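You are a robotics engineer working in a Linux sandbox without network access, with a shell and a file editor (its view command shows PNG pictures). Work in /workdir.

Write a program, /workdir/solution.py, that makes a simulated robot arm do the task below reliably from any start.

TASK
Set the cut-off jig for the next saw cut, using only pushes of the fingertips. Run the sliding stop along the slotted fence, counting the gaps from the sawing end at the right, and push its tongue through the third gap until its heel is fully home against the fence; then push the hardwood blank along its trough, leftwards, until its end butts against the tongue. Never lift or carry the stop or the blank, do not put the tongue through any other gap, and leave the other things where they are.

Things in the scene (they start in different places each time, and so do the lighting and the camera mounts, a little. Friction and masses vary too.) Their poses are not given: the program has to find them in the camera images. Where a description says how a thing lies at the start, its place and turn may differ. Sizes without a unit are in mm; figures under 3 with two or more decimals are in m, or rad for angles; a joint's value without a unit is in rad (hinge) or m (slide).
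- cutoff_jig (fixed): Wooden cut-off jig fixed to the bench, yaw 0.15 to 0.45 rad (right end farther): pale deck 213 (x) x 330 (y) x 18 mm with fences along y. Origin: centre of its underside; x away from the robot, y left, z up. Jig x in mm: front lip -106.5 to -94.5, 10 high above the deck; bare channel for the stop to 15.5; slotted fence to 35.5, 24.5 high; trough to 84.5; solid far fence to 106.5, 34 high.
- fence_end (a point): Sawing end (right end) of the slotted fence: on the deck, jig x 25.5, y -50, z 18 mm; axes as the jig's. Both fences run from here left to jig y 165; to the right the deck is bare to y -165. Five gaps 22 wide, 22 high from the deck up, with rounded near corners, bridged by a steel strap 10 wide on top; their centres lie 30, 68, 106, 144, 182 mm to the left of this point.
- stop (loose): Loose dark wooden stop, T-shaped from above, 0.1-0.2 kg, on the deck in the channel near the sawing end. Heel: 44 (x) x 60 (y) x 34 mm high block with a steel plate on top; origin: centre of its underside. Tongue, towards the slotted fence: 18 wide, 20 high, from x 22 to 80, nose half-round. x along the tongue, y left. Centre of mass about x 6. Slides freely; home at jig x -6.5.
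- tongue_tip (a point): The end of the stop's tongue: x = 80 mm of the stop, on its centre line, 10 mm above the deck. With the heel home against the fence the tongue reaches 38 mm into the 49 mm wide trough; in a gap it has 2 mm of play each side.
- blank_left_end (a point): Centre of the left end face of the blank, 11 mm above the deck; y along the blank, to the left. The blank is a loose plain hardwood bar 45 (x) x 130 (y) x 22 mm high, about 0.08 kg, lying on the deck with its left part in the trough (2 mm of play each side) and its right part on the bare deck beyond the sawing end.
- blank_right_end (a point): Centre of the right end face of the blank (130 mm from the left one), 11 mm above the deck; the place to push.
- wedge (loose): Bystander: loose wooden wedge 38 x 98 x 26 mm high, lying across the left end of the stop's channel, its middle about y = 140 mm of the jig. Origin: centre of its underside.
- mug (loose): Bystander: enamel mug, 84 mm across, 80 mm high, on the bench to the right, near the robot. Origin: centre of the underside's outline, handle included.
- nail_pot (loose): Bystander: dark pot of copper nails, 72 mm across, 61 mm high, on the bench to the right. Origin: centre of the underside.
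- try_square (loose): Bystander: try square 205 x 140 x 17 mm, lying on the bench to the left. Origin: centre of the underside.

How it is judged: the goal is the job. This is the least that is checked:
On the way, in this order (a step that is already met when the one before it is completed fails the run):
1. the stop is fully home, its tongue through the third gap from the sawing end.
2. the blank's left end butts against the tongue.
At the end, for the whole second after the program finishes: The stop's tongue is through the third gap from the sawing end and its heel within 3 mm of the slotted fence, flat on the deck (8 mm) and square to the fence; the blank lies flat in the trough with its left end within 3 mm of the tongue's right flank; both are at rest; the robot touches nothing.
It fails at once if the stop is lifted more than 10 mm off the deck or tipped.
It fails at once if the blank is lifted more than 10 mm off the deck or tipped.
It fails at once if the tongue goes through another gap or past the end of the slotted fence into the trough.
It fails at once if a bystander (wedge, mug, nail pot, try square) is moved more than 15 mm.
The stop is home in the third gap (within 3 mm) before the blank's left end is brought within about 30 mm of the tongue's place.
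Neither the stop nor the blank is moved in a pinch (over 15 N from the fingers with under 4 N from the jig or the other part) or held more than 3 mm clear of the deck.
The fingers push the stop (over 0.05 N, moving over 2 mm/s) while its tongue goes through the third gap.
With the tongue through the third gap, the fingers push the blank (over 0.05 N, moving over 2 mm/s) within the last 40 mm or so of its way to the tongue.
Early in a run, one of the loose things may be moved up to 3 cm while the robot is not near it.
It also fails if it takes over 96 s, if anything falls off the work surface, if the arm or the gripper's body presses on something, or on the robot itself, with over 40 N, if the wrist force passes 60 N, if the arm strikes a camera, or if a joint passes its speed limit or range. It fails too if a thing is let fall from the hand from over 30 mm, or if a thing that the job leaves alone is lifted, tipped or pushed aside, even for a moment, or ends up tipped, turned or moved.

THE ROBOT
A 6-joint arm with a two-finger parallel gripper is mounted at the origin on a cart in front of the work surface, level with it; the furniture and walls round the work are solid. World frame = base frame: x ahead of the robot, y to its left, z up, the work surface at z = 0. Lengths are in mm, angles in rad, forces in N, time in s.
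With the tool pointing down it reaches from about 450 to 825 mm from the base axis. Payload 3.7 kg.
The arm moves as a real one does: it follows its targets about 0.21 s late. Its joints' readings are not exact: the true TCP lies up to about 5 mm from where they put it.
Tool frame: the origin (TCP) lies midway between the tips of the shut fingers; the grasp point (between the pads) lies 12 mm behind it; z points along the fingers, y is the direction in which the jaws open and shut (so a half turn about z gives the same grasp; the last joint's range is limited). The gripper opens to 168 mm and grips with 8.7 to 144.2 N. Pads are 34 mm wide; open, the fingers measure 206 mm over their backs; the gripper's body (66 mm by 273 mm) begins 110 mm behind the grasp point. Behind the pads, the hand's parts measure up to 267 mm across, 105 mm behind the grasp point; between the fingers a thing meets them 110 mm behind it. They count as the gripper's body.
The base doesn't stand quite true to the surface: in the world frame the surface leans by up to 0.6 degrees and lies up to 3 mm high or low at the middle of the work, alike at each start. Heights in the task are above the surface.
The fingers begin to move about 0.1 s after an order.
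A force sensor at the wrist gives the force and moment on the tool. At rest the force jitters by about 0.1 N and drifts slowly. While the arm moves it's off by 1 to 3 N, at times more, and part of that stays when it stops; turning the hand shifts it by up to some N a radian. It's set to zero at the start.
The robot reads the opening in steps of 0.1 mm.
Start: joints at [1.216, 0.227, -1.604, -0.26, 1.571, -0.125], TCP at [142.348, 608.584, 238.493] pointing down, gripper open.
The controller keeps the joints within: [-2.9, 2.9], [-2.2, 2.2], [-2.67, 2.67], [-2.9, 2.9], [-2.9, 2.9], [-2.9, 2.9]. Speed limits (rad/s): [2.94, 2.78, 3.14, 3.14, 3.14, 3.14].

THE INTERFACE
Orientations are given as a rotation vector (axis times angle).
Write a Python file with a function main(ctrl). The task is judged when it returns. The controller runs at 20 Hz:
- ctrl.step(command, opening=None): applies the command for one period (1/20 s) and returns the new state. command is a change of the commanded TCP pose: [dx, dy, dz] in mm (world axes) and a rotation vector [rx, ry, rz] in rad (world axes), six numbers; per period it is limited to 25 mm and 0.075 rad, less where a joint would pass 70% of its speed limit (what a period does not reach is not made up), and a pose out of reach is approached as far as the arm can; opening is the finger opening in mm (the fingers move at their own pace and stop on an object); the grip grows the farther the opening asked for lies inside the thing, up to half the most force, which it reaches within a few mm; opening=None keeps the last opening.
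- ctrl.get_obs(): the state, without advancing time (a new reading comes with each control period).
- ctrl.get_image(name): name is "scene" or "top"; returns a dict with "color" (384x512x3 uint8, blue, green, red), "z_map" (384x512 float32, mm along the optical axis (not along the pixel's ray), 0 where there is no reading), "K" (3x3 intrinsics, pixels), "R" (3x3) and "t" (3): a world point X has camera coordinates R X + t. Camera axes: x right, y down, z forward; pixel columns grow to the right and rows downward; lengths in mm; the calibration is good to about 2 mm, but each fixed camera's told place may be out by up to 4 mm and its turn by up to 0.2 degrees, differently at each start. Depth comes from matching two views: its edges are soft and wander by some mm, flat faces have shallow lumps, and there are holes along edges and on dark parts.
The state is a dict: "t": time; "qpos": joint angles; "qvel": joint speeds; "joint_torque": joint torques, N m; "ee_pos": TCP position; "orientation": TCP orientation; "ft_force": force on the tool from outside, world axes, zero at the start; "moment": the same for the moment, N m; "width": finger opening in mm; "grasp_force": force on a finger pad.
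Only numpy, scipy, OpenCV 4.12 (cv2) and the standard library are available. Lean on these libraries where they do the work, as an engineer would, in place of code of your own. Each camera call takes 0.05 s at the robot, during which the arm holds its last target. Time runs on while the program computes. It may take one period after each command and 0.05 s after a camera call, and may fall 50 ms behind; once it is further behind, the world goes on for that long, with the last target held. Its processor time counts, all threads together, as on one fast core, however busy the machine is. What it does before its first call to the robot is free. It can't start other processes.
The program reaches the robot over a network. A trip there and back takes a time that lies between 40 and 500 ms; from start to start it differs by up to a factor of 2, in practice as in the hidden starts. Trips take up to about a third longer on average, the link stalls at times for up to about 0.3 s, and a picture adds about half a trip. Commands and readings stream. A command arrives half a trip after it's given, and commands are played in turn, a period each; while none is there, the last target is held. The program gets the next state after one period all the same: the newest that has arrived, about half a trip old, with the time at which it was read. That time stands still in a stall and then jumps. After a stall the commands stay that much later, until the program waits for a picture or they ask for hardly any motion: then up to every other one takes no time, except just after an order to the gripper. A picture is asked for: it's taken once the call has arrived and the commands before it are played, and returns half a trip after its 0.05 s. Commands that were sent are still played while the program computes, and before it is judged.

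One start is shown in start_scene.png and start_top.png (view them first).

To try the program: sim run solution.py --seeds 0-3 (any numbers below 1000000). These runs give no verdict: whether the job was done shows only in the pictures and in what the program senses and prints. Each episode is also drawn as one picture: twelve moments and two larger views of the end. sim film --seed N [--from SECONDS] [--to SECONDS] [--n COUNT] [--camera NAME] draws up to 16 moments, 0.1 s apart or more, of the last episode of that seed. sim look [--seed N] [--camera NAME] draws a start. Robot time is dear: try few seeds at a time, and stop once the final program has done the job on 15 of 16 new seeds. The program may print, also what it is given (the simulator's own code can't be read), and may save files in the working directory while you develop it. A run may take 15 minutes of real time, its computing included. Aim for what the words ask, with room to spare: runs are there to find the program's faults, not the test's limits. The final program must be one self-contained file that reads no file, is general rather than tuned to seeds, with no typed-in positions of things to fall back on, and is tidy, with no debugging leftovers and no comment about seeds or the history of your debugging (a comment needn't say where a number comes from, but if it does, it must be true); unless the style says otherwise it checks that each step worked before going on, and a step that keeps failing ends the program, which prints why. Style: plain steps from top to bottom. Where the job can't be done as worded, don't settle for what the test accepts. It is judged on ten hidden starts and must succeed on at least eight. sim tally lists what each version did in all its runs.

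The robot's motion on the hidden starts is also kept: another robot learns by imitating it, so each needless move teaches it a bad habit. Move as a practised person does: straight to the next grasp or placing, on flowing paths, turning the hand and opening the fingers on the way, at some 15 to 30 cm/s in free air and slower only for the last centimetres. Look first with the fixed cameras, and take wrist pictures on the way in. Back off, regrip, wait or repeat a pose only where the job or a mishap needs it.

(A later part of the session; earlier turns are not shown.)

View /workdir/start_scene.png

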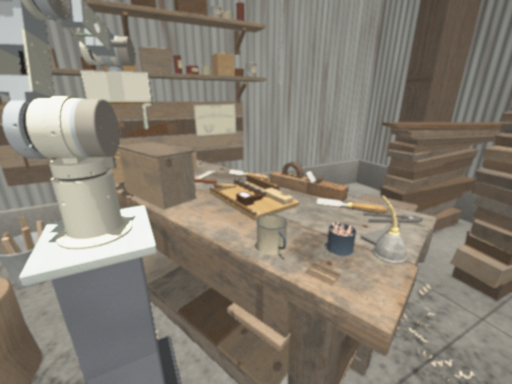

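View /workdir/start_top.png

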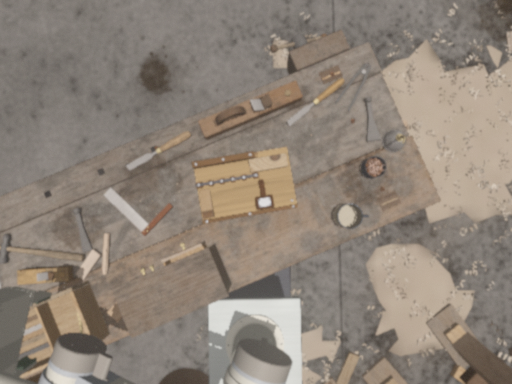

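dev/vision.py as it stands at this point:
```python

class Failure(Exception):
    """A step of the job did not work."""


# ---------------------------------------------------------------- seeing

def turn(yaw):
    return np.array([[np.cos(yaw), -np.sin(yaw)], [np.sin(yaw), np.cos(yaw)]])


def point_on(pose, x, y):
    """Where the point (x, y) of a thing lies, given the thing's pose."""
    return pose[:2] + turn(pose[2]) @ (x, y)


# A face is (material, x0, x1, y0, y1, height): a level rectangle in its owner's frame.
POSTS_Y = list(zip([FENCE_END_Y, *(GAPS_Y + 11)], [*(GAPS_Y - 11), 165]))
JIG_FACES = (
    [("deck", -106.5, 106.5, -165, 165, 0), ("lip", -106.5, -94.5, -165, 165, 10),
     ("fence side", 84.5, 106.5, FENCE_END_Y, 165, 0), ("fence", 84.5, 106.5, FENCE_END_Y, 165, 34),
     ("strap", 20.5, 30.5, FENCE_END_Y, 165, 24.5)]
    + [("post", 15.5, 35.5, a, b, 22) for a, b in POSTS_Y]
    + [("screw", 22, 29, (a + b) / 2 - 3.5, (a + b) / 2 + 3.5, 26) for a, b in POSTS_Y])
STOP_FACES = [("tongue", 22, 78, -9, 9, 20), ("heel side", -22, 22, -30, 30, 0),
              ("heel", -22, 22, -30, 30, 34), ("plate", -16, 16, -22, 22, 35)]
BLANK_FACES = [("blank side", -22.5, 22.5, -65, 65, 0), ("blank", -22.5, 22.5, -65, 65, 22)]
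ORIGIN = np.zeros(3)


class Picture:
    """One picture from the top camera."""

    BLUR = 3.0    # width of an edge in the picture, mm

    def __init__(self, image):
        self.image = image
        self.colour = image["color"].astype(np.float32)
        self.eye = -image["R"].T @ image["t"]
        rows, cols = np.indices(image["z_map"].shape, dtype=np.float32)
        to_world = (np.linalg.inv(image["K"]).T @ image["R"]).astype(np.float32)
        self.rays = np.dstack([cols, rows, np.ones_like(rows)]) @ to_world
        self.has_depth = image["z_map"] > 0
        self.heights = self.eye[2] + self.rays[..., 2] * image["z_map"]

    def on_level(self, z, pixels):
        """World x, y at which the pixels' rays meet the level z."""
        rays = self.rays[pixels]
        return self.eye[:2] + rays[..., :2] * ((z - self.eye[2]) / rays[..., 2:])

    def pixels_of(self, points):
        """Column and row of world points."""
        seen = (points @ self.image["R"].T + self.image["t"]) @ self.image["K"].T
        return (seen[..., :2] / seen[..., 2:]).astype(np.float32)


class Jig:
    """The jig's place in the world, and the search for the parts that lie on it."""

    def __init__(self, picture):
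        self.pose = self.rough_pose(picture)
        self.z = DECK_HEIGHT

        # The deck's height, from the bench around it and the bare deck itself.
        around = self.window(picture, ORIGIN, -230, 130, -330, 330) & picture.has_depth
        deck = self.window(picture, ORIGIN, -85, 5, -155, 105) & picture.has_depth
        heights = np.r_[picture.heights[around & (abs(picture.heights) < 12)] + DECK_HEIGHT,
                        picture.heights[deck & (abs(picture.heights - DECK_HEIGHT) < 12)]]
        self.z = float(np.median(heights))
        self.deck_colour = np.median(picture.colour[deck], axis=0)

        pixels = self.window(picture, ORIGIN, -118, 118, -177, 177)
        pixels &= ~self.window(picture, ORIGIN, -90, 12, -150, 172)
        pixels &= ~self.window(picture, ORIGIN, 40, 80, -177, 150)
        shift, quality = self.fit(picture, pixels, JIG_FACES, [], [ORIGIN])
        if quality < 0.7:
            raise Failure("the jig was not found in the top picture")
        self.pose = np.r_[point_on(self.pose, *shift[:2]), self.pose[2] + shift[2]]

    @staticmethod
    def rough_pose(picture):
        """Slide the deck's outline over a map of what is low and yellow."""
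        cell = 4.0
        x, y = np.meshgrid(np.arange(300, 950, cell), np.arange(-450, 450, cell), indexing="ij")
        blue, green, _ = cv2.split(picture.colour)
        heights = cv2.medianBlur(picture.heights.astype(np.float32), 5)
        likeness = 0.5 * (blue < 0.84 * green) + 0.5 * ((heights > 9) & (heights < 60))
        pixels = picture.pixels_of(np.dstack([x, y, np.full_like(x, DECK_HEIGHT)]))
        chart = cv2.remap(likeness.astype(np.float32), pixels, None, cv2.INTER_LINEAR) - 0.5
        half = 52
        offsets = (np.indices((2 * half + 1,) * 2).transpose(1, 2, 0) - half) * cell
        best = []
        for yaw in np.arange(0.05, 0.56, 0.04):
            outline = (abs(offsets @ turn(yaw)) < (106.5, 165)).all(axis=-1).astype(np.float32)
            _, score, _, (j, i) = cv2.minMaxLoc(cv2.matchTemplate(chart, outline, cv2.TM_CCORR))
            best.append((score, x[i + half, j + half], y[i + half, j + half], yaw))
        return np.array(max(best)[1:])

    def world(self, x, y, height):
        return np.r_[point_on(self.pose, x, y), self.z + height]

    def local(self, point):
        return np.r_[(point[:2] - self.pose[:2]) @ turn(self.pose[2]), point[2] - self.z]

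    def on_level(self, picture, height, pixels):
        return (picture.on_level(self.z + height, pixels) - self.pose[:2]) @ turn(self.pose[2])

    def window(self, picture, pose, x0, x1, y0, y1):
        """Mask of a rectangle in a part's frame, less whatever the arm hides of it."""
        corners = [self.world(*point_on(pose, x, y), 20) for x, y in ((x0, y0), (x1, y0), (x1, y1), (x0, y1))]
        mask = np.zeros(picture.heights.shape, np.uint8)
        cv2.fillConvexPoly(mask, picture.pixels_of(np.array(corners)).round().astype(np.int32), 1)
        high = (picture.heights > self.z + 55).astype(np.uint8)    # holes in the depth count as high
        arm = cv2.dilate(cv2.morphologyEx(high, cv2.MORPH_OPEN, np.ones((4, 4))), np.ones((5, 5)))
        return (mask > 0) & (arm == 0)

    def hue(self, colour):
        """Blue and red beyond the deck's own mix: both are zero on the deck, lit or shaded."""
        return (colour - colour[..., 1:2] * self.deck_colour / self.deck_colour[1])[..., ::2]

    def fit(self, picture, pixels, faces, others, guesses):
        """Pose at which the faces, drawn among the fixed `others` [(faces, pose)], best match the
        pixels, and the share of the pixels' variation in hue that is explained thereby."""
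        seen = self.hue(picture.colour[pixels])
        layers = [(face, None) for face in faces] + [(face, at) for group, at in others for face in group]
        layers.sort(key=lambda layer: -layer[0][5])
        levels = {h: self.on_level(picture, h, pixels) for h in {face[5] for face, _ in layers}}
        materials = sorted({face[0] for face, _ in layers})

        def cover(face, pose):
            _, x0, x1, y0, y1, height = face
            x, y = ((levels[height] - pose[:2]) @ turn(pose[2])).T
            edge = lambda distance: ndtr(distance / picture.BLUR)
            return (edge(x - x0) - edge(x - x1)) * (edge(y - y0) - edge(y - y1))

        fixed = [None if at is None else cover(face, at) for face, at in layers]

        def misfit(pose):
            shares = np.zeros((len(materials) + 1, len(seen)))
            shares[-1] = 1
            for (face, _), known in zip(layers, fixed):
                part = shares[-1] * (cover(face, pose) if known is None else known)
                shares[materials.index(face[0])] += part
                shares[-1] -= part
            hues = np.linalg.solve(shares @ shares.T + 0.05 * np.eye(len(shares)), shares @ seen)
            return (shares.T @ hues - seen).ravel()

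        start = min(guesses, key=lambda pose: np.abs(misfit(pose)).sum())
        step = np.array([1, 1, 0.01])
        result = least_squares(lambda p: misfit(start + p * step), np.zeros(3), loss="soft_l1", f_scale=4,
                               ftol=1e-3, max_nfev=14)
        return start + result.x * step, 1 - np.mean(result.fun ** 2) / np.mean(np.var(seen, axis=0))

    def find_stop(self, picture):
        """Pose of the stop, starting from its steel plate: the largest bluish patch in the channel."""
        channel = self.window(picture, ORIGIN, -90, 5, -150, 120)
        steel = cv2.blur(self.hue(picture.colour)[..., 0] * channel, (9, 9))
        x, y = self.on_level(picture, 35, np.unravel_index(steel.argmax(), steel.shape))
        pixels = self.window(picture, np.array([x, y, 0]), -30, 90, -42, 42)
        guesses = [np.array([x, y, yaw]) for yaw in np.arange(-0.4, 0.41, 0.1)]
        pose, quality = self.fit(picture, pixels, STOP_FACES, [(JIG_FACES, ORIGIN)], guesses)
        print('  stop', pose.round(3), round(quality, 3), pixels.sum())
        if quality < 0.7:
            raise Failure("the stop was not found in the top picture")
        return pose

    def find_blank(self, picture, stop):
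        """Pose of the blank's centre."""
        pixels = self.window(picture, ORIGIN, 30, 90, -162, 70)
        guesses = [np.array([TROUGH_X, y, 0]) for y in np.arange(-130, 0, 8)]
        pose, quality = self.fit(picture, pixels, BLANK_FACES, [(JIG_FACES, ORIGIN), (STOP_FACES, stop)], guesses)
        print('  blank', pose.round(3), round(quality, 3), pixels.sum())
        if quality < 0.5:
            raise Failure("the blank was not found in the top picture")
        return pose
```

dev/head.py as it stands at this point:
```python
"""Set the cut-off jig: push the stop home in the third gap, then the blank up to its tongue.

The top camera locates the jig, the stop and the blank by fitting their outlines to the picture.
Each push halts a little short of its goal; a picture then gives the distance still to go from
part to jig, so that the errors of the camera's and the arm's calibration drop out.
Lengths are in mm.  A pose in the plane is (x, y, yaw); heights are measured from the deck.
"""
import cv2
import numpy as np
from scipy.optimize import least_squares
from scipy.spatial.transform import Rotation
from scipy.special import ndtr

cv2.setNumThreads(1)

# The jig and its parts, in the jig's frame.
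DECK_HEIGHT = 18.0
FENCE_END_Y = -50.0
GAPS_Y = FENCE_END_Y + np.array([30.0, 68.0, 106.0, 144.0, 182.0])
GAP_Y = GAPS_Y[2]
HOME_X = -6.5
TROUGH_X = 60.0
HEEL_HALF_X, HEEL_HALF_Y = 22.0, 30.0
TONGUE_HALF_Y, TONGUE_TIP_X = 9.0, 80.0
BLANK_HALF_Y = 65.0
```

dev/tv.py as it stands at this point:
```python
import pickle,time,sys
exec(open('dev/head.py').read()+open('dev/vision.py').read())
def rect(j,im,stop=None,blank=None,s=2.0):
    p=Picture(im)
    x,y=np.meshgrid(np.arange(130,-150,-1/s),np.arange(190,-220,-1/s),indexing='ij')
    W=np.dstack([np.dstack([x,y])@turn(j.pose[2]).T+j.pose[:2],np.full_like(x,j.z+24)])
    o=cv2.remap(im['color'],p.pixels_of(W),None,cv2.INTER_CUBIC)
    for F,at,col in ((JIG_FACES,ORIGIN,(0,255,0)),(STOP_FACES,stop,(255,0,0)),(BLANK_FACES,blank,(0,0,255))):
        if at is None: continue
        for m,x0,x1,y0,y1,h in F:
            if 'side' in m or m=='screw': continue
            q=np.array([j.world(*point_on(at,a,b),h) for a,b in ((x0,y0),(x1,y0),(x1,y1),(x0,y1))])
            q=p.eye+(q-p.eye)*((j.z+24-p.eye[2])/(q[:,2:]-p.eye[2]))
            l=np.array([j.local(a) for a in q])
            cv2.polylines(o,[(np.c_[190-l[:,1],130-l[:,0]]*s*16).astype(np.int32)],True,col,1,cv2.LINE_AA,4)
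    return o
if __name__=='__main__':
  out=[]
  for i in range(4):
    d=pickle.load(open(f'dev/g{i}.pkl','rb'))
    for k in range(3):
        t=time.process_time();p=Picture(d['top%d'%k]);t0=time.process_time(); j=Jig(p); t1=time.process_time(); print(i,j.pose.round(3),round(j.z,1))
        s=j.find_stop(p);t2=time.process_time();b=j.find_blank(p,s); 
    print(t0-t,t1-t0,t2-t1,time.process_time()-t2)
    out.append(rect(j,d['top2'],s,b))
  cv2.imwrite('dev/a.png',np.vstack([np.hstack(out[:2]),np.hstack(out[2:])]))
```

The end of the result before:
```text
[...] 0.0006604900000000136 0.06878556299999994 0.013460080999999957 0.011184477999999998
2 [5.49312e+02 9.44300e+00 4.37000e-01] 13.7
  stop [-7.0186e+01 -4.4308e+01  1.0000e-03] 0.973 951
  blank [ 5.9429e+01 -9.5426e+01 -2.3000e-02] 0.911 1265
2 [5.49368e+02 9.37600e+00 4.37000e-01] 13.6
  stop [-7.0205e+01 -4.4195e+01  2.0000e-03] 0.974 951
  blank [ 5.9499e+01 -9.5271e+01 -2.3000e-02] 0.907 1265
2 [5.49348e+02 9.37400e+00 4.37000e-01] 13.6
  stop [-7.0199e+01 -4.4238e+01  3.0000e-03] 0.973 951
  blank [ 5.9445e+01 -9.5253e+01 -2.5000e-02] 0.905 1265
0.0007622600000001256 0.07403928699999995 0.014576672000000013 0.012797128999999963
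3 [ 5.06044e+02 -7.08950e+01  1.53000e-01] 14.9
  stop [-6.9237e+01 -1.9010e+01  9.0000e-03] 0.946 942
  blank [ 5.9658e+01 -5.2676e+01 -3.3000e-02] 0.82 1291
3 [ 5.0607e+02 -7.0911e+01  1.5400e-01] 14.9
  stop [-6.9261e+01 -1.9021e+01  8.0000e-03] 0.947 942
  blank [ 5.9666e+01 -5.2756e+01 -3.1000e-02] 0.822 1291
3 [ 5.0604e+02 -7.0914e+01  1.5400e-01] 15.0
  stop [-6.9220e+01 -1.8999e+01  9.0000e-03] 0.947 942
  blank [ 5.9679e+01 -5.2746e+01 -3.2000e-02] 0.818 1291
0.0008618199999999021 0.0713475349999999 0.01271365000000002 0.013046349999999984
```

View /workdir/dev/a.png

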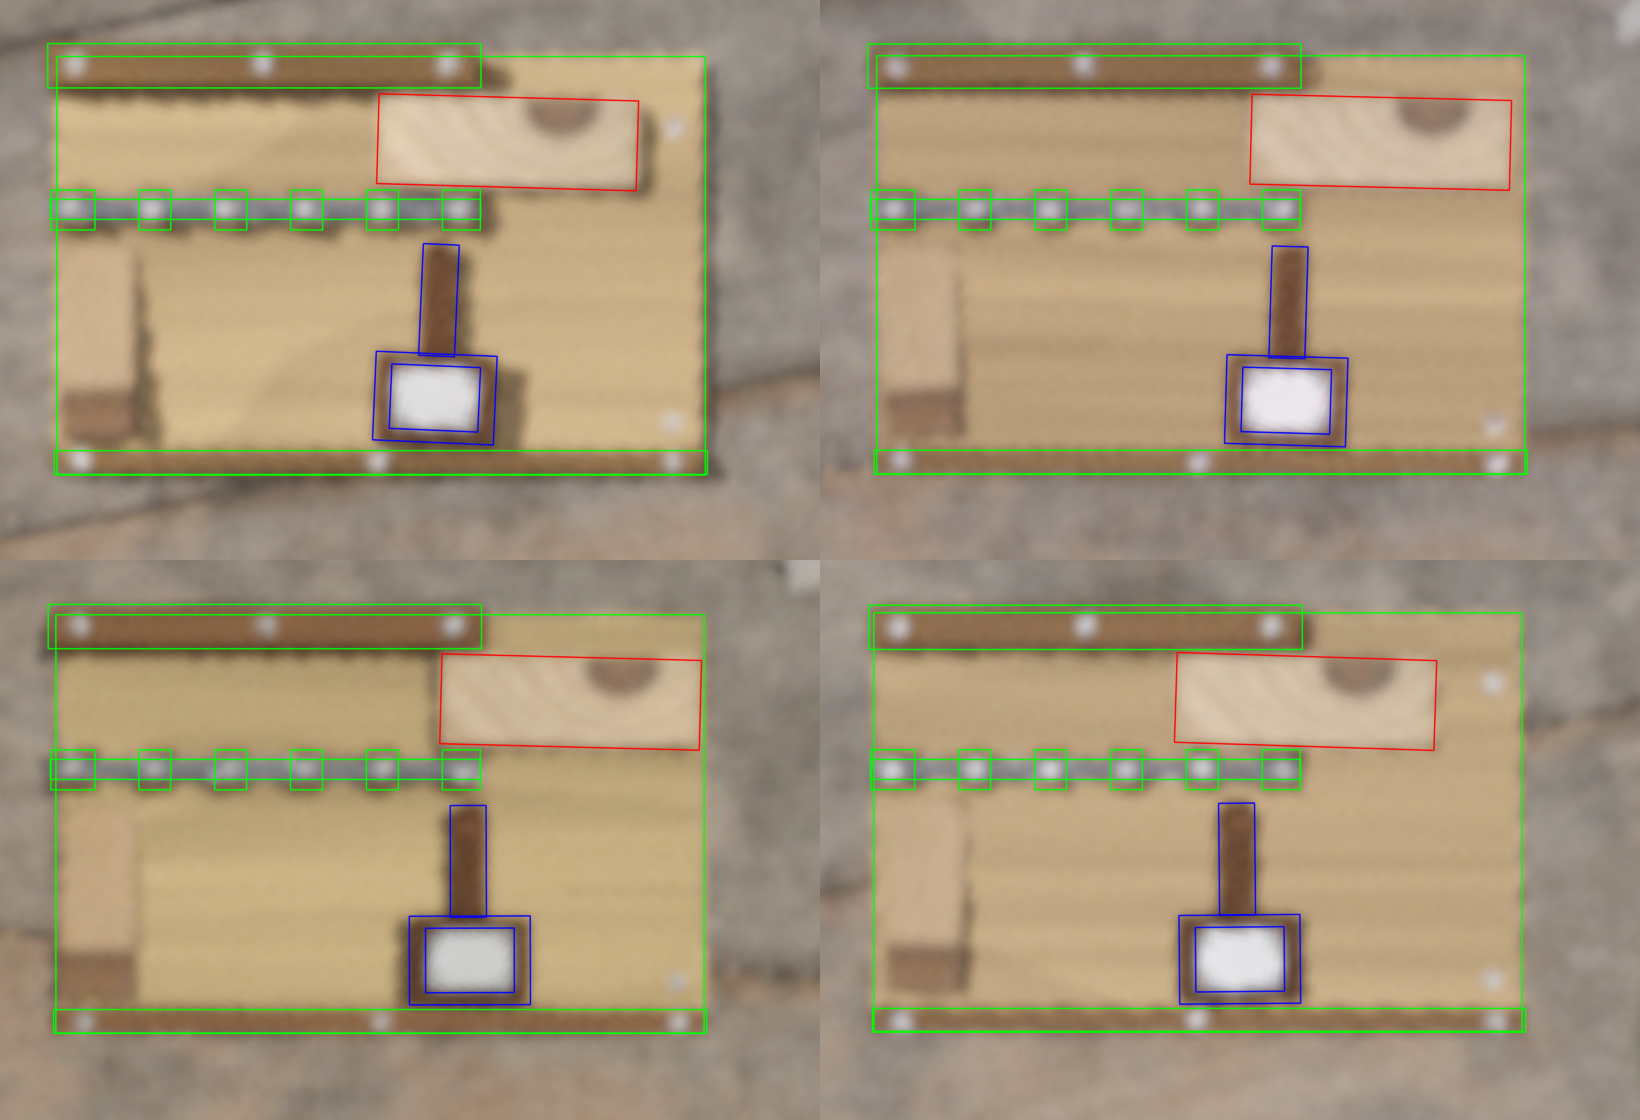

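```bash
cd /workdir; cat > dev/motion.py <<'E'

# ---------------------------------------------------------------- moving

class Arm:
    """Streams smooth paths to the controller and keeps track of the commanded pose."""

    PERIOD = 0.05
    ACCELERATION = 500.0

    def __init__(self, ctrl):
        self.ctrl = ctrl
        self.state = ctrl.get_obs()
        self.position = np.array(self.state["ee_pos"], float)
        self.rotation = Rotation.from_rotvec(self.state["orientation"])

    def step(self, position, rotation=None):
        """Command one period, with the fingers shut."""
        rotation = self.rotation if rotation is None else rotation
        command = np.r_[position - self.position, (rotation * self.rotation.inv()).as_rotvec()]
        self.state = self.ctrl.step(command, 0.0)
        self.position, self.rotation = np.array(position, float), rotation

    def hold(self, seconds):
        for _ in range(round(seconds / self.PERIOD)):
            self.step(self.position)

    def path(self, legs):
        """Positions, one per period, along legs of (end point, speed, rounding of the corner there)."""
        corners = [self.position] + [np.asarray(leg[0], float) for leg in legs]
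        points, limits, start = [corners[0][None]], [[0.0]], corners[0]
        for i, (_, speed, rounding) in enumerate(legs, 1):
            back = corners[i - 1] - corners[i]
            ahead = corners[min(i + 1, len(legs))] - corners[i]
            enter, leave = (corners[i] + v * min(0.5, rounding / max(np.linalg.norm(v), 1e-9)) for v in (back, ahead))
            t = np.linspace(0, 1, 61)[1:, None]
            points += [start + t * (enter - start), (1 - t) ** 2 * enter + 2 * t * (1 - t) * corners[i] + t ** 2 * leave]
            limits.append(np.full(2 * len(t), speed))
            start = leave
        points, limits = np.vstack(points), np.concatenate(limits)
        distinct = np.r_[True, np.linalg.norm(np.diff(points, axis=0), axis=1) > 1e-6]
        points, speeds = points[distinct], limits[distinct]
        strides = np.diff(points, axis=0)
        lengths = np.linalg.norm(strides, axis=1)
        bends = np.linalg.norm(np.diff(strides / lengths[:, None], axis=0), axis=1) * 2 / (lengths[1:] + lengths[:-1])
        speeds[1:-1] = np.minimum(speeds[1:-1], np.sqrt(self.ACCELERATION / (bends + 1e-9)))
        speeds[-1] = 0
        gains = 2 * self.ACCELERATION * lengths
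        for i in range(len(lengths)):
            speeds[i + 1] = min(speeds[i + 1], np.sqrt(speeds[i] ** 2 + gains[i]))
        for i in reversed(range(len(lengths))):
            speeds[i] = min(speeds[i], np.sqrt(speeds[i + 1] ** 2 + gains[i]))
        times = np.r_[0, np.cumsum(2 * lengths / (speeds[1:] + speeds[:-1]))]
        ticks = np.linspace(0, times[-1], int(times[-1] / self.PERIOD) + 2)[1:]
        return np.column_stack([np.interp(ticks, times, axis) for axis in points.T])

    def move(self, legs, rotation=None, turning=(0.0, 1.0)):
        """Follow the legs, turning the hand to `rotation` during the given share of the time."""
        positions = self.path(legs)
        first = self.rotation
        swing = np.zeros(3) if rotation is None else (rotation * first.inv()).as_rotvec()
        for i, position in enumerate(positions, 1):
            t = np.interp(i / len(positions), turning, (0, 1))
            self.step(position, Rotation.from_rotvec(swing * t * t * (3 - 2 * t)) * first)

E
cat > dev/log.py <<'E'

import pickle, os
_main=main
class Spy:
    def __init__(s,c): s.c=c; s.log=[]; s.im=[]; s.cmd=np.array(c.get_obs()['ee_pos'],float)
    def get_obs(s): return s.c.get_obs()
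    def step(s,a,o=None):
        st=s.c.step(a,o); s.cmd=s.cmd+a[:3]; s.log.append((s.cmd,st)); return st
    def get_image(s,n):
        im=s.c.get_image(n); s.im.append((n,len(s.log),im,s.c.get_obs())); return im
def main(ctrl):
    s=Spy(ctrl)
    try: _main(s)
    finally:
        im=s.im[0][2]; key='%d'%(abs(im['t'][1])*1000%100000)
        pickle.dump((s.log,s.im),open('/workdir/dev/r%s.pkl'%key,'wb')); print('log',key)
E
cat > dev/probe.py <<'E'
def hand(jig,lean):
    return Rotation.from_euler('z',jig.pose[2])*Rotation.from_euler('x',lean)*Rotation.from_matrix([[0,1,0],[1,0,0],[0,0,-1]])
def main(ctrl):
    arm=Arm(ctrl); p=Picture(ctrl.get_image('top')); jig=Jig(p); s=jig.find_stop(p)
    def look():
        arm.hold(.6); ctrl.get_image('top'); ctrl.get_image('scene'); o=arm.state
        print(round(o['t'],2),(o['ee_pos']-arm.position).round(2),o['qpos'].round(2),o['ft_force'].round(1),o['width'],(Rotation.from_rotvec(o['orientation'])*arm.rotation.inv()).as_rotvec().round(3))
    arm.move([((480,380,260),280,150),(jig.world(-66,s[1]-70,80),280,0)],hand(jig,0))
    look()
    arm.move([(jig.world(-66,s[1]-70,22),100,0)]); look()
    arm.move([(jig.world(-66,s[1]-70,24),100,0)],hand(jig,0.0))
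    r=hand(jig,0)
    for i in range(20): arm.step(arm.position,hand(jig,0.35*(i+1)/20))
    look()
    arm.move([(jig.world(-66,s[1]-70,70),100,20),(jig.world(-135,56,70),100,0)]); look()
    for i in range(20): arm.step(arm.position,hand(jig,0.35*(19-i)/20))
    look()
    arm.move([(jig.world(-40,-120,70),150,20),(jig.world(-40,-120,12),100,0)]); arm.hold(.6)
    f0=arm.state['ft_force']
    for i in range(200):
        arm.step(arm.position-[0,0,0.15]); o=arm.state
        f=o['ft_force']-f0
        if f[2]>1: print(jig.local(arm.position).round(2),jig.local(o['ee_pos']).round(2),f.round(1))
        if f[2]>6: break
    for i in range(12):
        arm.step(arm.position); o=arm.state; print(jig.local(arm.position).round(2),jig.local(o['ee_pos']).round(2),(o['ft_force']-f0).round(1))
    arm.move([(jig.world(-40,-120,70),100,0)])
E
cat dev/head.py dev/vision.py dev/motion.py dev/probe.py dev/log.py > dev/run.py; sim run dev/run.py --seeds 3
```

```text
seed 3: ran (25.03 s, 0.12 s of it while the program computed)
  peaks (forces smoothed over 0.04 s; joint_speed as a share of its limit): {'wrist_N': 57.54, 'joint_speed': 0.22}
  printed:
      stop [-7.0601e+01 -4.2676e+01 -2.9000e-02] 0.957 898
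    4.72 [0.25 1.17 1.22] [-0.32  0.24 -2.08 -0.75  1.57 -2.22] [-0.2  0.2 -0.3] 0.438 [ 0.001 -0.001  0.001]
    6.76 [0.59 0.04 1.64] [-0.32  0.39 -2.12 -0.95  1.57 -2.22] [-0.1  0.2  0.1] 0.438 [ 0.001 -0.001  0.   ]
    9.13 [-0.01  0.17  0.67] [-0.46  0.44 -1.86 -0.48  1.81 -2.39] [-0.1  0.  -0.4] 0.438 [-0.001 -0.001 -0.   ]
    12.81 [ 0.41 -0.32  0.33] [-0.31 -0.04 -2.32 -0.49  1.85 -2.24] [-0.3 -0.  -0. ] 0.438 [ 0.001  0.001 -0.   ]
    15.03 [0.21 0.22 0.74] [-0.1  -0.09 -2.49 -0.83  1.57 -2.  ] [-0.4 -0.3 -0.4] 0.438 [0.003 0.001 0.   ]
    [ -40.   -120.      1.35] [ -39.86 -119.85    3.06] [-0.8  0.3  1.3]
    [ -40.  -120.     1.2] [ -39.84 -119.86    3.02] [-4.9  1.4  6.3]
    [ -40.  -120.     1.2] [ -39.82 -119.88    2.97] [-12.6   3.   15.9]
    [ -40.  -120.     1.2] [ -39.82 -119.88    2.96] [-13.8   3.4  17.3]
    [ -40.  -120.     1.2] [ -39.8  -119.9     2.94] [-19.2   4.7  24.1]
    [ -40.  -120.     1.2] [ -39.79 -119.91    2.91] [-24.4   6.   30.5]
    [ -40.  -120.     1.2] [ -39.78 -119.92    2.89] [-28.5   6.8  35.5]
    [ -40.  -120.     1.2] [ -39.77 -119.92    2.88] [-30.8   7.5  38.4]
    [ -40.  -120.     1.2] [ -39.77 -119.93    2.87] [-33.    7.9  41.1]
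    [ -40.  -120.     1.2] [ -39.76 -119.93    2.86] [-34.    8.2  42.3]
    [ -40.  -120.     1.2] [ -39.76 -119.93    2.86] [-34.7   8.3  43.2]
    [ -40.  -120.     1.2] [ -39.76 -119.93    2.85] [-35.    8.3  43.6]
    [ -40.  -120.     1.2] [ -39.76 -119.94    2.86] [-35.3   8.4  44. ]
    [ -40.  -120.     1.2] [ -39.76 -119.93    2.85] [-35.4   8.5  44. ]
    log 25940
seed 3 drawn, picture: /workdir/pics/film_5_3.png
1 run
```

```bash
cd /workdir; cat > dev/v3.py <<'E'
import pickle,cv2,numpy as np,sys
np.set_printoptions(suppress=True,linewidth=150)
for i in range(4): print(i,pickle.load(open(f'dev/g{i}.pkl','rb'))['top0']['t'])
log,ims=pickle.load(open('dev/r25940.pkl','rb'))
T=[cv2.resize(im['color'][110:290,170:350],None,fx=2,fy=2,interpolation=cv2.INTER_CUBIC) for n,k,im,o in ims[1:] if n=='top']
S=[cv2.resize(im['color'][130:220,200:290],None,fx=4,fy=4,interpolation=cv2.INTER_CUBIC) for n,k,im,o in ims[1:] if n=='scene']
cv2.imwrite('dev/a.png',np.vstack([np.hstack(T),np.hstack(S)]))
for c,o in log[60:125:2]: print(round(o['t'],2),c.round(1),(o['ee_pos']-c).round(2),o['ft_force'].round(1))
E
python3 dev/v3.py
```

View /workdir/dev/a.png

View /workdir/pics/film_5_3.png

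```text
0 [  -3.56041677  529.07578155 1353.67136097]
1 [ -11.22037538  525.9405009  1355.37466828]
2 [ -16.37908743  514.63280461 1337.30503521]
3 [  -8.44383662  545.10211531 1327.33404351]
3.39 [528.4  22.4 139.3] [-11.92  99.84  36.4 ] [-0.9 -1.2 -0.4]
3.48 [532.   -3.7 130.5] [-12.15 102.01  37.37] [-0.4  0.6  0.6]
3.58 [535.5 -29.7 121.7] [-12.21 101.9   37.29] [-1.2  0.2  0.2]
3.67 [538.6 -52.8 113.9] [-12.15 101.05  36.99] [-0.3  0.2  0.2]
3.79 [541.1 -71.3 107.6] [-10.59  89.1   32.98] [ 0.4  1.3 -0.1]
3.88 [543.  -85.1 103. ] [-9.3  78.95 29.56] [-0.5  0.4 -0.1]
3.98 [544.2 -94.2  99.9] [-8.13 63.22 23.4 ] [ 0.3 -1.7  0.1]
4.08 [544.7 -97.9  98.7] [-6.6  44.86 16.36] [-0.1 -0.7 -0.5]
4.18 [545.  -99.7  98.1] [-4.78 28.68 10.7 ] [ 0.7 -0.8 -1.5]
4.26 [545.  -99.7  98.1] [-3.58 18.17  7.04] [ 0.4 -1.7 -0.7]
4.39 [545.  -99.7  98.1] [-1.7   6.88  3.06] [-0.3 -1.  -0.4]
4.49 [545.  -99.7  98.1] [-0.66  3.13  1.74] [-0.1 -0.3 -0.2]
4.58 [545.  -99.7  98.1] [-0.19  1.9   1.32] [-0.2 -0.1 -0.2]
4.67 [545.  -99.7  98.1] [0.17 1.34 1.25] [-0.3  0.1 -0. ]
5.39 [545.  -99.7  97.3] [0.08 0.22 1.3 ] [-0.3  0.1 -0.2]
5.5 [545.  -99.7  92.7] [0.08 0.22 5.89] [-0.3  0.1 -0.3]
5.61 [545.  -99.7  83.7] [ 0.09  0.21 14.9 ] [-0.2  0.2 -0.3]
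5.7 [545.  -99.7  73.9] [ 0.55  0.06 24.62] [-0.5  0.4  0.1]
5.8 [545.  -99.7  64.2] [ 1.69 -0.33 32.94] [ 0.1 -0.1  1. ]
5.9 [545.  -99.7  54.4] [ 1.47 -0.25 36.4 ] [-1.   0.4  0.7]
6.01 [545.  -99.7  45.4] [ 0.48  0.08 34.9 ] [-1.  -0.2 -0.7]
6.11 [545.  -99.7  40.8] [-0.08  0.26 29.38] [ 0.1 -0.3  0.3]
6.19 [545.  -99.7  40.1] [-0.29  0.34 22.27] [-0.1 -0.5 -0.2]
6.3 [545.  -99.7  40.1] [-0.25  0.32 12.99] [-0.4  0.2 -0.2]
6.4 [545.  -99.7  40.1] [-0.59  0.43  5.71] [ 0.2  0.6 -1.6]
6.5 [545.  -99.7  40.1] [-0.74  0.48  1.74] [-0.4  0.  -0.9]
6.61 [545.  -99.7  40.1] [-0.04  0.25  1.22] [-0.   0.1  0. ]
6.71 [545.  -99.7  40.1] [0.52 0.06 1.62] [-0.2  0.1  0. ]
7.42 [545.  -99.7  40.5] [0.1  0.21 0.11] [-0.3 -0.1 -0. ]
7.54 [545.  -99.7  42.1] [ 0.08  0.21 -1.46] [-0.2 -0.1 -0.1]
7.63 [545.  -99.7  42.1] [ 0.08  0.21 -1.47] [-0.1 -0.1 -0.2]
7.74 [545.  -99.7  42.1] [ 0.03  0.23 -1.46] [-0.1 -0.3 -0. ]
7.84 [545.  -99.7  42.1] [-1.22  1.05 -1.85] [-1.1  0.2 -0.5]
```

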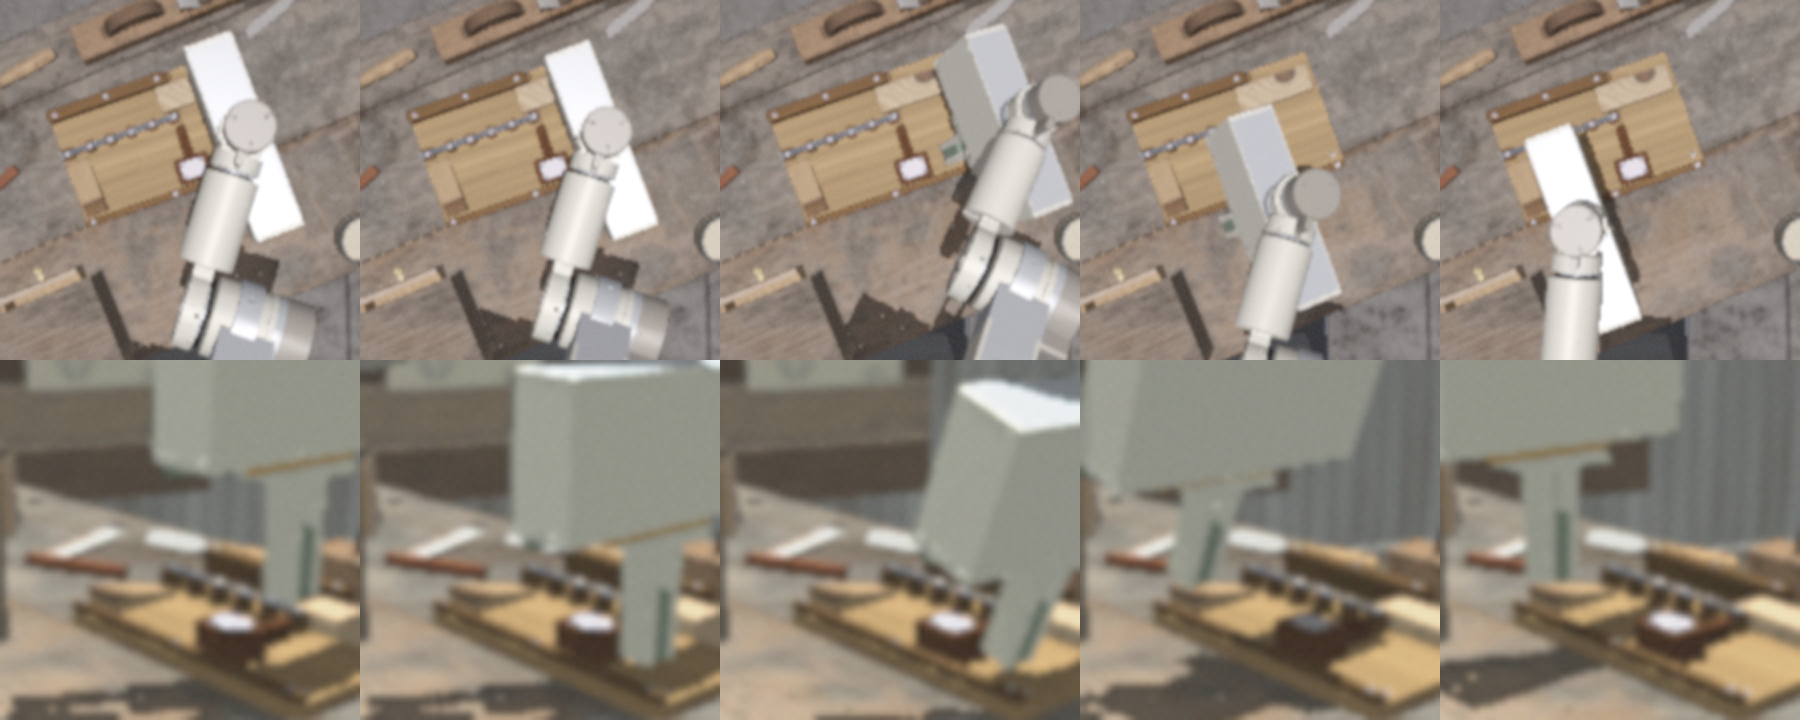

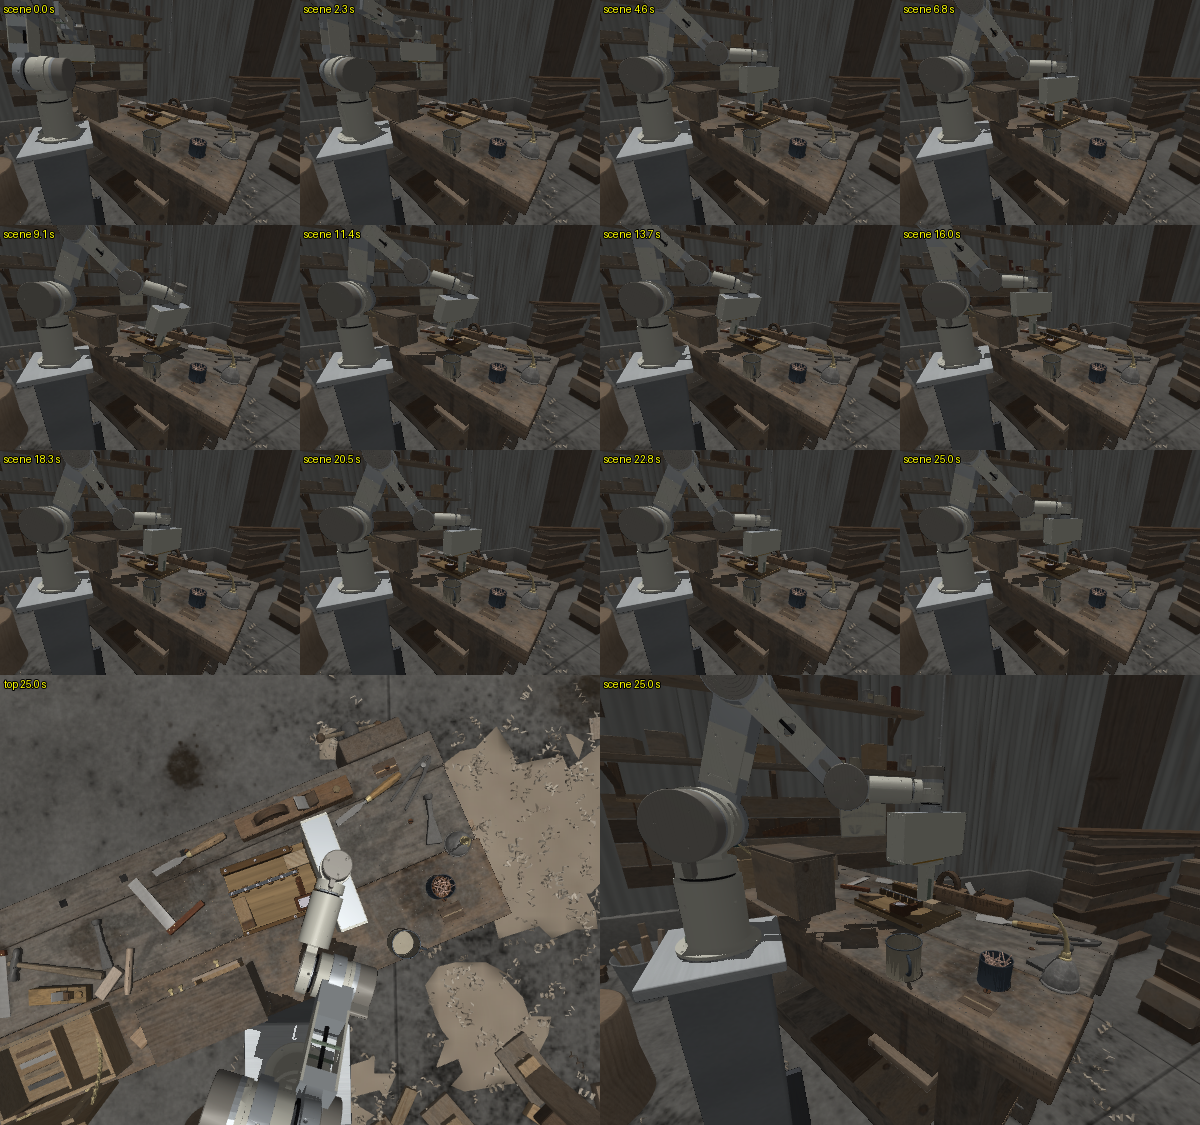

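```bash
cd /workdir; python3 - <<'E'
s=open('dev/vision.py').read()
s=s.replace('''("blank", -22.5, 22.5, -65, 65, 22)]''','''("blank", -22.5, 22.5, -65, 65, 22),
               ("knot", 7, 22.5, -40, -12, 22.1)]''')
open('dev/vision.py','w').write(s)
E
cat >> dev/motion.py <<'E'
    def look(self):
        """Let the arm catch up with its commands, then take a picture.  Also gives the TCP's place in it."""
        self.hold(0.2)
        picture = Picture(self.ctrl.get_image("top"))
        self.state = self.ctrl.get_obs()
        return picture, np.array(self.state["ee_pos"], float)

    def seat(self, start, direction, distance):
        """Push a part the `distance` it still has to go from TCP place `start`, the last bit by feel."""
        rest = self.state["ft_force"]
        self.move([(start + direction * max(distance - 1.0, 0.1), 30, 0)])
        for i in range(36):
            print('   ', round(self.state['t'],2), round((self.position-start)@direction-distance,2), round((self.state['ee_pos']-start)@direction-distance,2), round((rest - self.state["ft_force"]) @ direction,1))
            if (rest - self.state["ft_force"]) @ direction > 3.0:
                break
            self.step(self.position + direction * 1.5 * self.PERIOD)

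E
cat > dev/job.py <<'E'

# ---------------------------------------------------------------- the job

# The shut fingers are a flat-sided pusher, held with the jaws along the jig's x.
FINGERS_HALF_X, FINGERS_HALF_Y = 19.0, 17.0
LEAN = 0.5            # at the stop the hand leans to the right, so that the camera sees past it
SIDE_HEIGHT = 17.5    # TCP above the deck: pushing the heel's side,
REAR_HEIGHT = 26.0    # pushing the heel's back from over the lip,
BLANK_HEIGHT = 11.0   # pushing the blank
MARGIN = 13.0         # covers the camera's and the arm's calibration errors together
FREE_SPEED, NEAR_SPEED, PUSH_SPEED = 280.0, 150.0, 70.0


def hand(jig, lean, yaw=0.0):
    down = Rotation.from_matrix([[0, 1, 0], [1, 0, 0], [0, 0, -1]])
    return Rotation.from_euler("ZX", [jig.pose[2] + yaw, lean]) * down


def main(ctrl):
    arm = Arm(ctrl)
    picture = Picture(ctrl.get_image("top"))
    jig = Jig(picture)
    print('jig', jig.pose, jig.z)
    stop = jig.find_stop(picture)
    blank = jig.find_blank(picture, stop)
    forward, left = (jig.world(*v, 0) - jig.world(0, 0, 0) for v in np.eye(2))

    side = HEEL_HALF_Y + FINGERS_HALF_Y * np.cos(LEAN)
    hover = jig.world(stop[0] + 7, stop[1] - side - 30 - MARGIN, 50)
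    middle = (arm.position + hover)[:2]
    via = np.r_[middle / np.linalg.norm(middle) * np.linalg.norm(arm.position[:2]), arm.position[2]]
    arm.move([(via, FREE_SPEED, 400), (hover, FREE_SPEED, 0)], hand(jig, LEAN), (0.1, 0.95))
    picture, _ = arm.look()
    stop = jig.find_stop(picture)

    run_x, aim_y = -71.0, GAP_Y + 1.2
    arm.move([(jig.world(stop[0] + 7, stop[1] - side - MARGIN, SIDE_HEIGHT), NEAR_SPEED, 12),
              (jig.world(stop[0] + 7, stop[1] - side, SIDE_HEIGHT), PUSH_SPEED, 5),
              (jig.world(run_x + 7, stop[1] - side + 25, SIDE_HEIGHT), PUSH_SPEED, 5),
              (jig.world(run_x + 7, aim_y - side - MARGIN, SIDE_HEIGHT), PUSH_SPEED, 0)])
    for _ in range(3):
        picture, tcp = arm.look()
        stop = jig.find_stop(picture)
        print('side', jig.local(tcp), 'dy', jig.local(tcp)[1] + side - stop[1])
        short = aim_y - stop[1]
        if short < 1.2:
            break
        arm.move([(tcp + left * short, 40, 0)])
    x, y, _ = jig.local(tcp)
    rear = HEEL_HALF_X + FINGERS_HALF_X
    behind = stop[0] - rear - MARGIN
    push_y = y + side + 6
    arm.move([(jig.world(x - 4, y - 10, REAR_HEIGHT), NEAR_SPEED, 8),
              (jig.world(behind, y - 10, REAR_HEIGHT), NEAR_SPEED, 20),
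              (jig.world(behind, push_y, REAR_HEIGHT), NEAR_SPEED, 10),
              (jig.world(stop[0] - rear + 25, push_y, REAR_HEIGHT), 40, 5),
              (jig.world(HOME_X - rear - MARGIN, push_y + 1, REAR_HEIGHT), 60, 0)])
    picture, tcp = arm.look()
    stop = jig.find_stop(picture)
    print('rear', jig.local(tcp), 'dx', jig.local(tcp)[0] + rear - stop[0])
    arm.seat(tcp, forward, HOME_X - stop[0])

    x, y, _ = jig.local(arm.position)
    end = BLANK_HALF_Y + FINGERS_HALF_Y
    arm.move([(jig.world(x - 14, y, REAR_HEIGHT + 4), NEAR_SPEED, 10),
              (jig.world(x - 10, y - 60, 60), FREE_SPEED, 40),
              (jig.world(blank[0], blank[1] - end - MARGIN - 5, 42), FREE_SPEED, 0)], hand(jig, 0, -0.01), (0.25, 1))
    picture, _ = arm.look()
    stop = jig.find_stop(picture)
    blank = jig.find_blank(picture, stop)
    x, y = point_on(blank, 0, -BLANK_HALF_Y) - (0, FINGERS_HALF_Y)
    flank = point_on(stop, 55, -TONGUE_HALF_Y)[1]
    arm.move([(jig.world(x, y - MARGIN, BLANK_HEIGHT), NEAR_SPEED, 10),
              (jig.world(x, y, BLANK_HEIGHT), 50, 5),
              (jig.world(TROUGH_X + 0.5, flank - BLANK_HALF_Y - end - MARGIN, BLANK_HEIGHT), PUSH_SPEED, 0)])
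    picture, tcp = arm.look()
    blank = jig.find_blank(picture, stop)
    print('blank', jig.local(tcp), 'dy', jig.local(tcp)[1] + end - blank[1])
    arm.seat(tcp, left, flank - blank[1] - BLANK_HALF_Y)
    x, y, _ = jig.local(arm.position)
    arm.move([(jig.world(x, y - 14, BLANK_HEIGHT + 3), NEAR_SPEED, 10), (jig.world(x, y - 30, 70), NEAR_SPEED, 0)])
    picture, tcp = arm.look()
    stop = jig.find_stop(picture)
    blank = jig.find_blank(picture, stop)
    print('gap', point_on(stop, 55, -TONGUE_HALF_Y)[1] - blank[1] - BLANK_HALF_Y)
E
sed -i '1a np.set_printoptions(suppress=True,precision=3,linewidth=150)' dev/log.py; sed -i '1i import numpy as np' dev/log.py
cat > dev/show.py <<'E'
import sys,pickle
exec(open('dev/tv.py').read().split("if __name__")[0])
np.set_printoptions(suppress=True,precision=3,linewidth=150)
log,ims=pickle.load(open('dev/r%s.pkl'%sys.argv[1],'rb'))
j=Jig(Picture(ims[0][2])); out=[]
for n,k,im,o in ims:
    p=Picture(im); s=b=None
    try: s=j.find_stop(p); b=j.find_blank(p,s)
    except Exception as e: print(e)
    im=dict(im); c=im['color'].copy(); m=j.window(p,ORIGIN,-300,300,-300,300); c[~m]=c[~m]//2; im['color']=c
    out.append(rect(j,im,s,b,1.5))
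while len(out)%3: out.append(out[0]*0)
cv2.imwrite('dev/a.png',np.vstack([np.hstack(out[i:i+3]) for i in range(0,len(out),3)]))
E
cat dev/head.py dev/vision.py dev/motion.py dev/job.py dev/log.py > dev/run.py; sim run dev/run.py --seeds 3; python3 dev/show.py 25940 >/dev/null
```

View /workdir/dev/a.png

```text
seed 3: ran (21.36 s, 0.18 s of it while the program computed)
  peaks (forces smoothed over 0.04 s; joint_speed as a share of its limit): {'wrist_N': 7.24, 'joint_speed': 0.29}
  printed:
    jig [570.768  28.343   0.331] 18.062936937011273
      stop [-70.601 -42.676  -0.029] 0.957 898
      blank [ 59.602 -90.271  -0.018] 0.96 1222
      stop [-70.597 -42.68   -0.029] 0.956 898
      stop [-72.189  42.028   0.004] 0.847 892
    side [-63.809  -1.191  18.022] dy 1.700132235049871
      stop [-72.198  56.433   0.004] 0.874 908
    side [-63.603  13.819  18.612] dy 2.3054422822293006
      stop [-23.12   58.725  -0.007] 0.969 607
    rear [-60.602  65.733  26.657] dx 3.5184679386664968
        11.99 -1.0 -10.73 0.3
        12.05 -0.93 -9.16 0.6
        12.08 -0.85 -8.25 0.6
        12.12 -0.78 -7.09 0.3
        12.2 -0.7 -5.01 0.5
        12.23 -0.63 -4.12 0.3
        12.29 -0.55 -2.84 0.1
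        12.33 -0.48 -2.2 0.2
        12.39 -0.4 -1.62 0.2
        12.44 -0.33 -1.3 0.2
        12.5 -0.25 -1.04 0.1
        12.54 -0.18 -0.9 0.5
        12.59 -0.1 -0.78 1.1
        12.64 -0.03 -0.69 1.6
        12.7 0.05 -0.61 2.6
        12.73 0.12 -0.57 3.2
      stop [-6.536 58.479 -0.017] 0.98 908
      blank [ 59.485 -90.276  -0.026] 0.963 1063
      blank [ 62.208 -32.008  -0.012] 0.961 599
    blank [  60.624 -111.929   11.54 ] dy 2.07936287773655
        17.82 -1.0 -10.94 -0.7
        17.89 -0.93 -9.11 -0.3
        17.95 -0.85 -7.47 -0.3
        17.99 -0.78 -6.33 -0.1
        18.04 -0.7 -4.98 0.1
        18.09 -0.63 -3.69 -0.5
        18.12 -0.55 -2.94 -0.1
        18.19 -0.48 -1.83 0.3
        18.24 -0.4 -1.36 0.2
        18.29 -0.33 -1.11 0.2
        18.35 -0.25 -0.99 0.7
        18.4 -0.18 -0.96 1.3
        18.44 -0.1 -0.92 1.3
        18.5 -0.03 -0.85 2.4
        18.55 0.05 -0.84 3.2
      stop [-6.555 58.055  0.021] 0.894 908
      blank [ 61.825 -16.479  -0.028] 0.95 659
    gap 1.668430072816534
    log 25940
seed 3 drawn, picture: /workdir/pics/film_6_3.png
1 run
```

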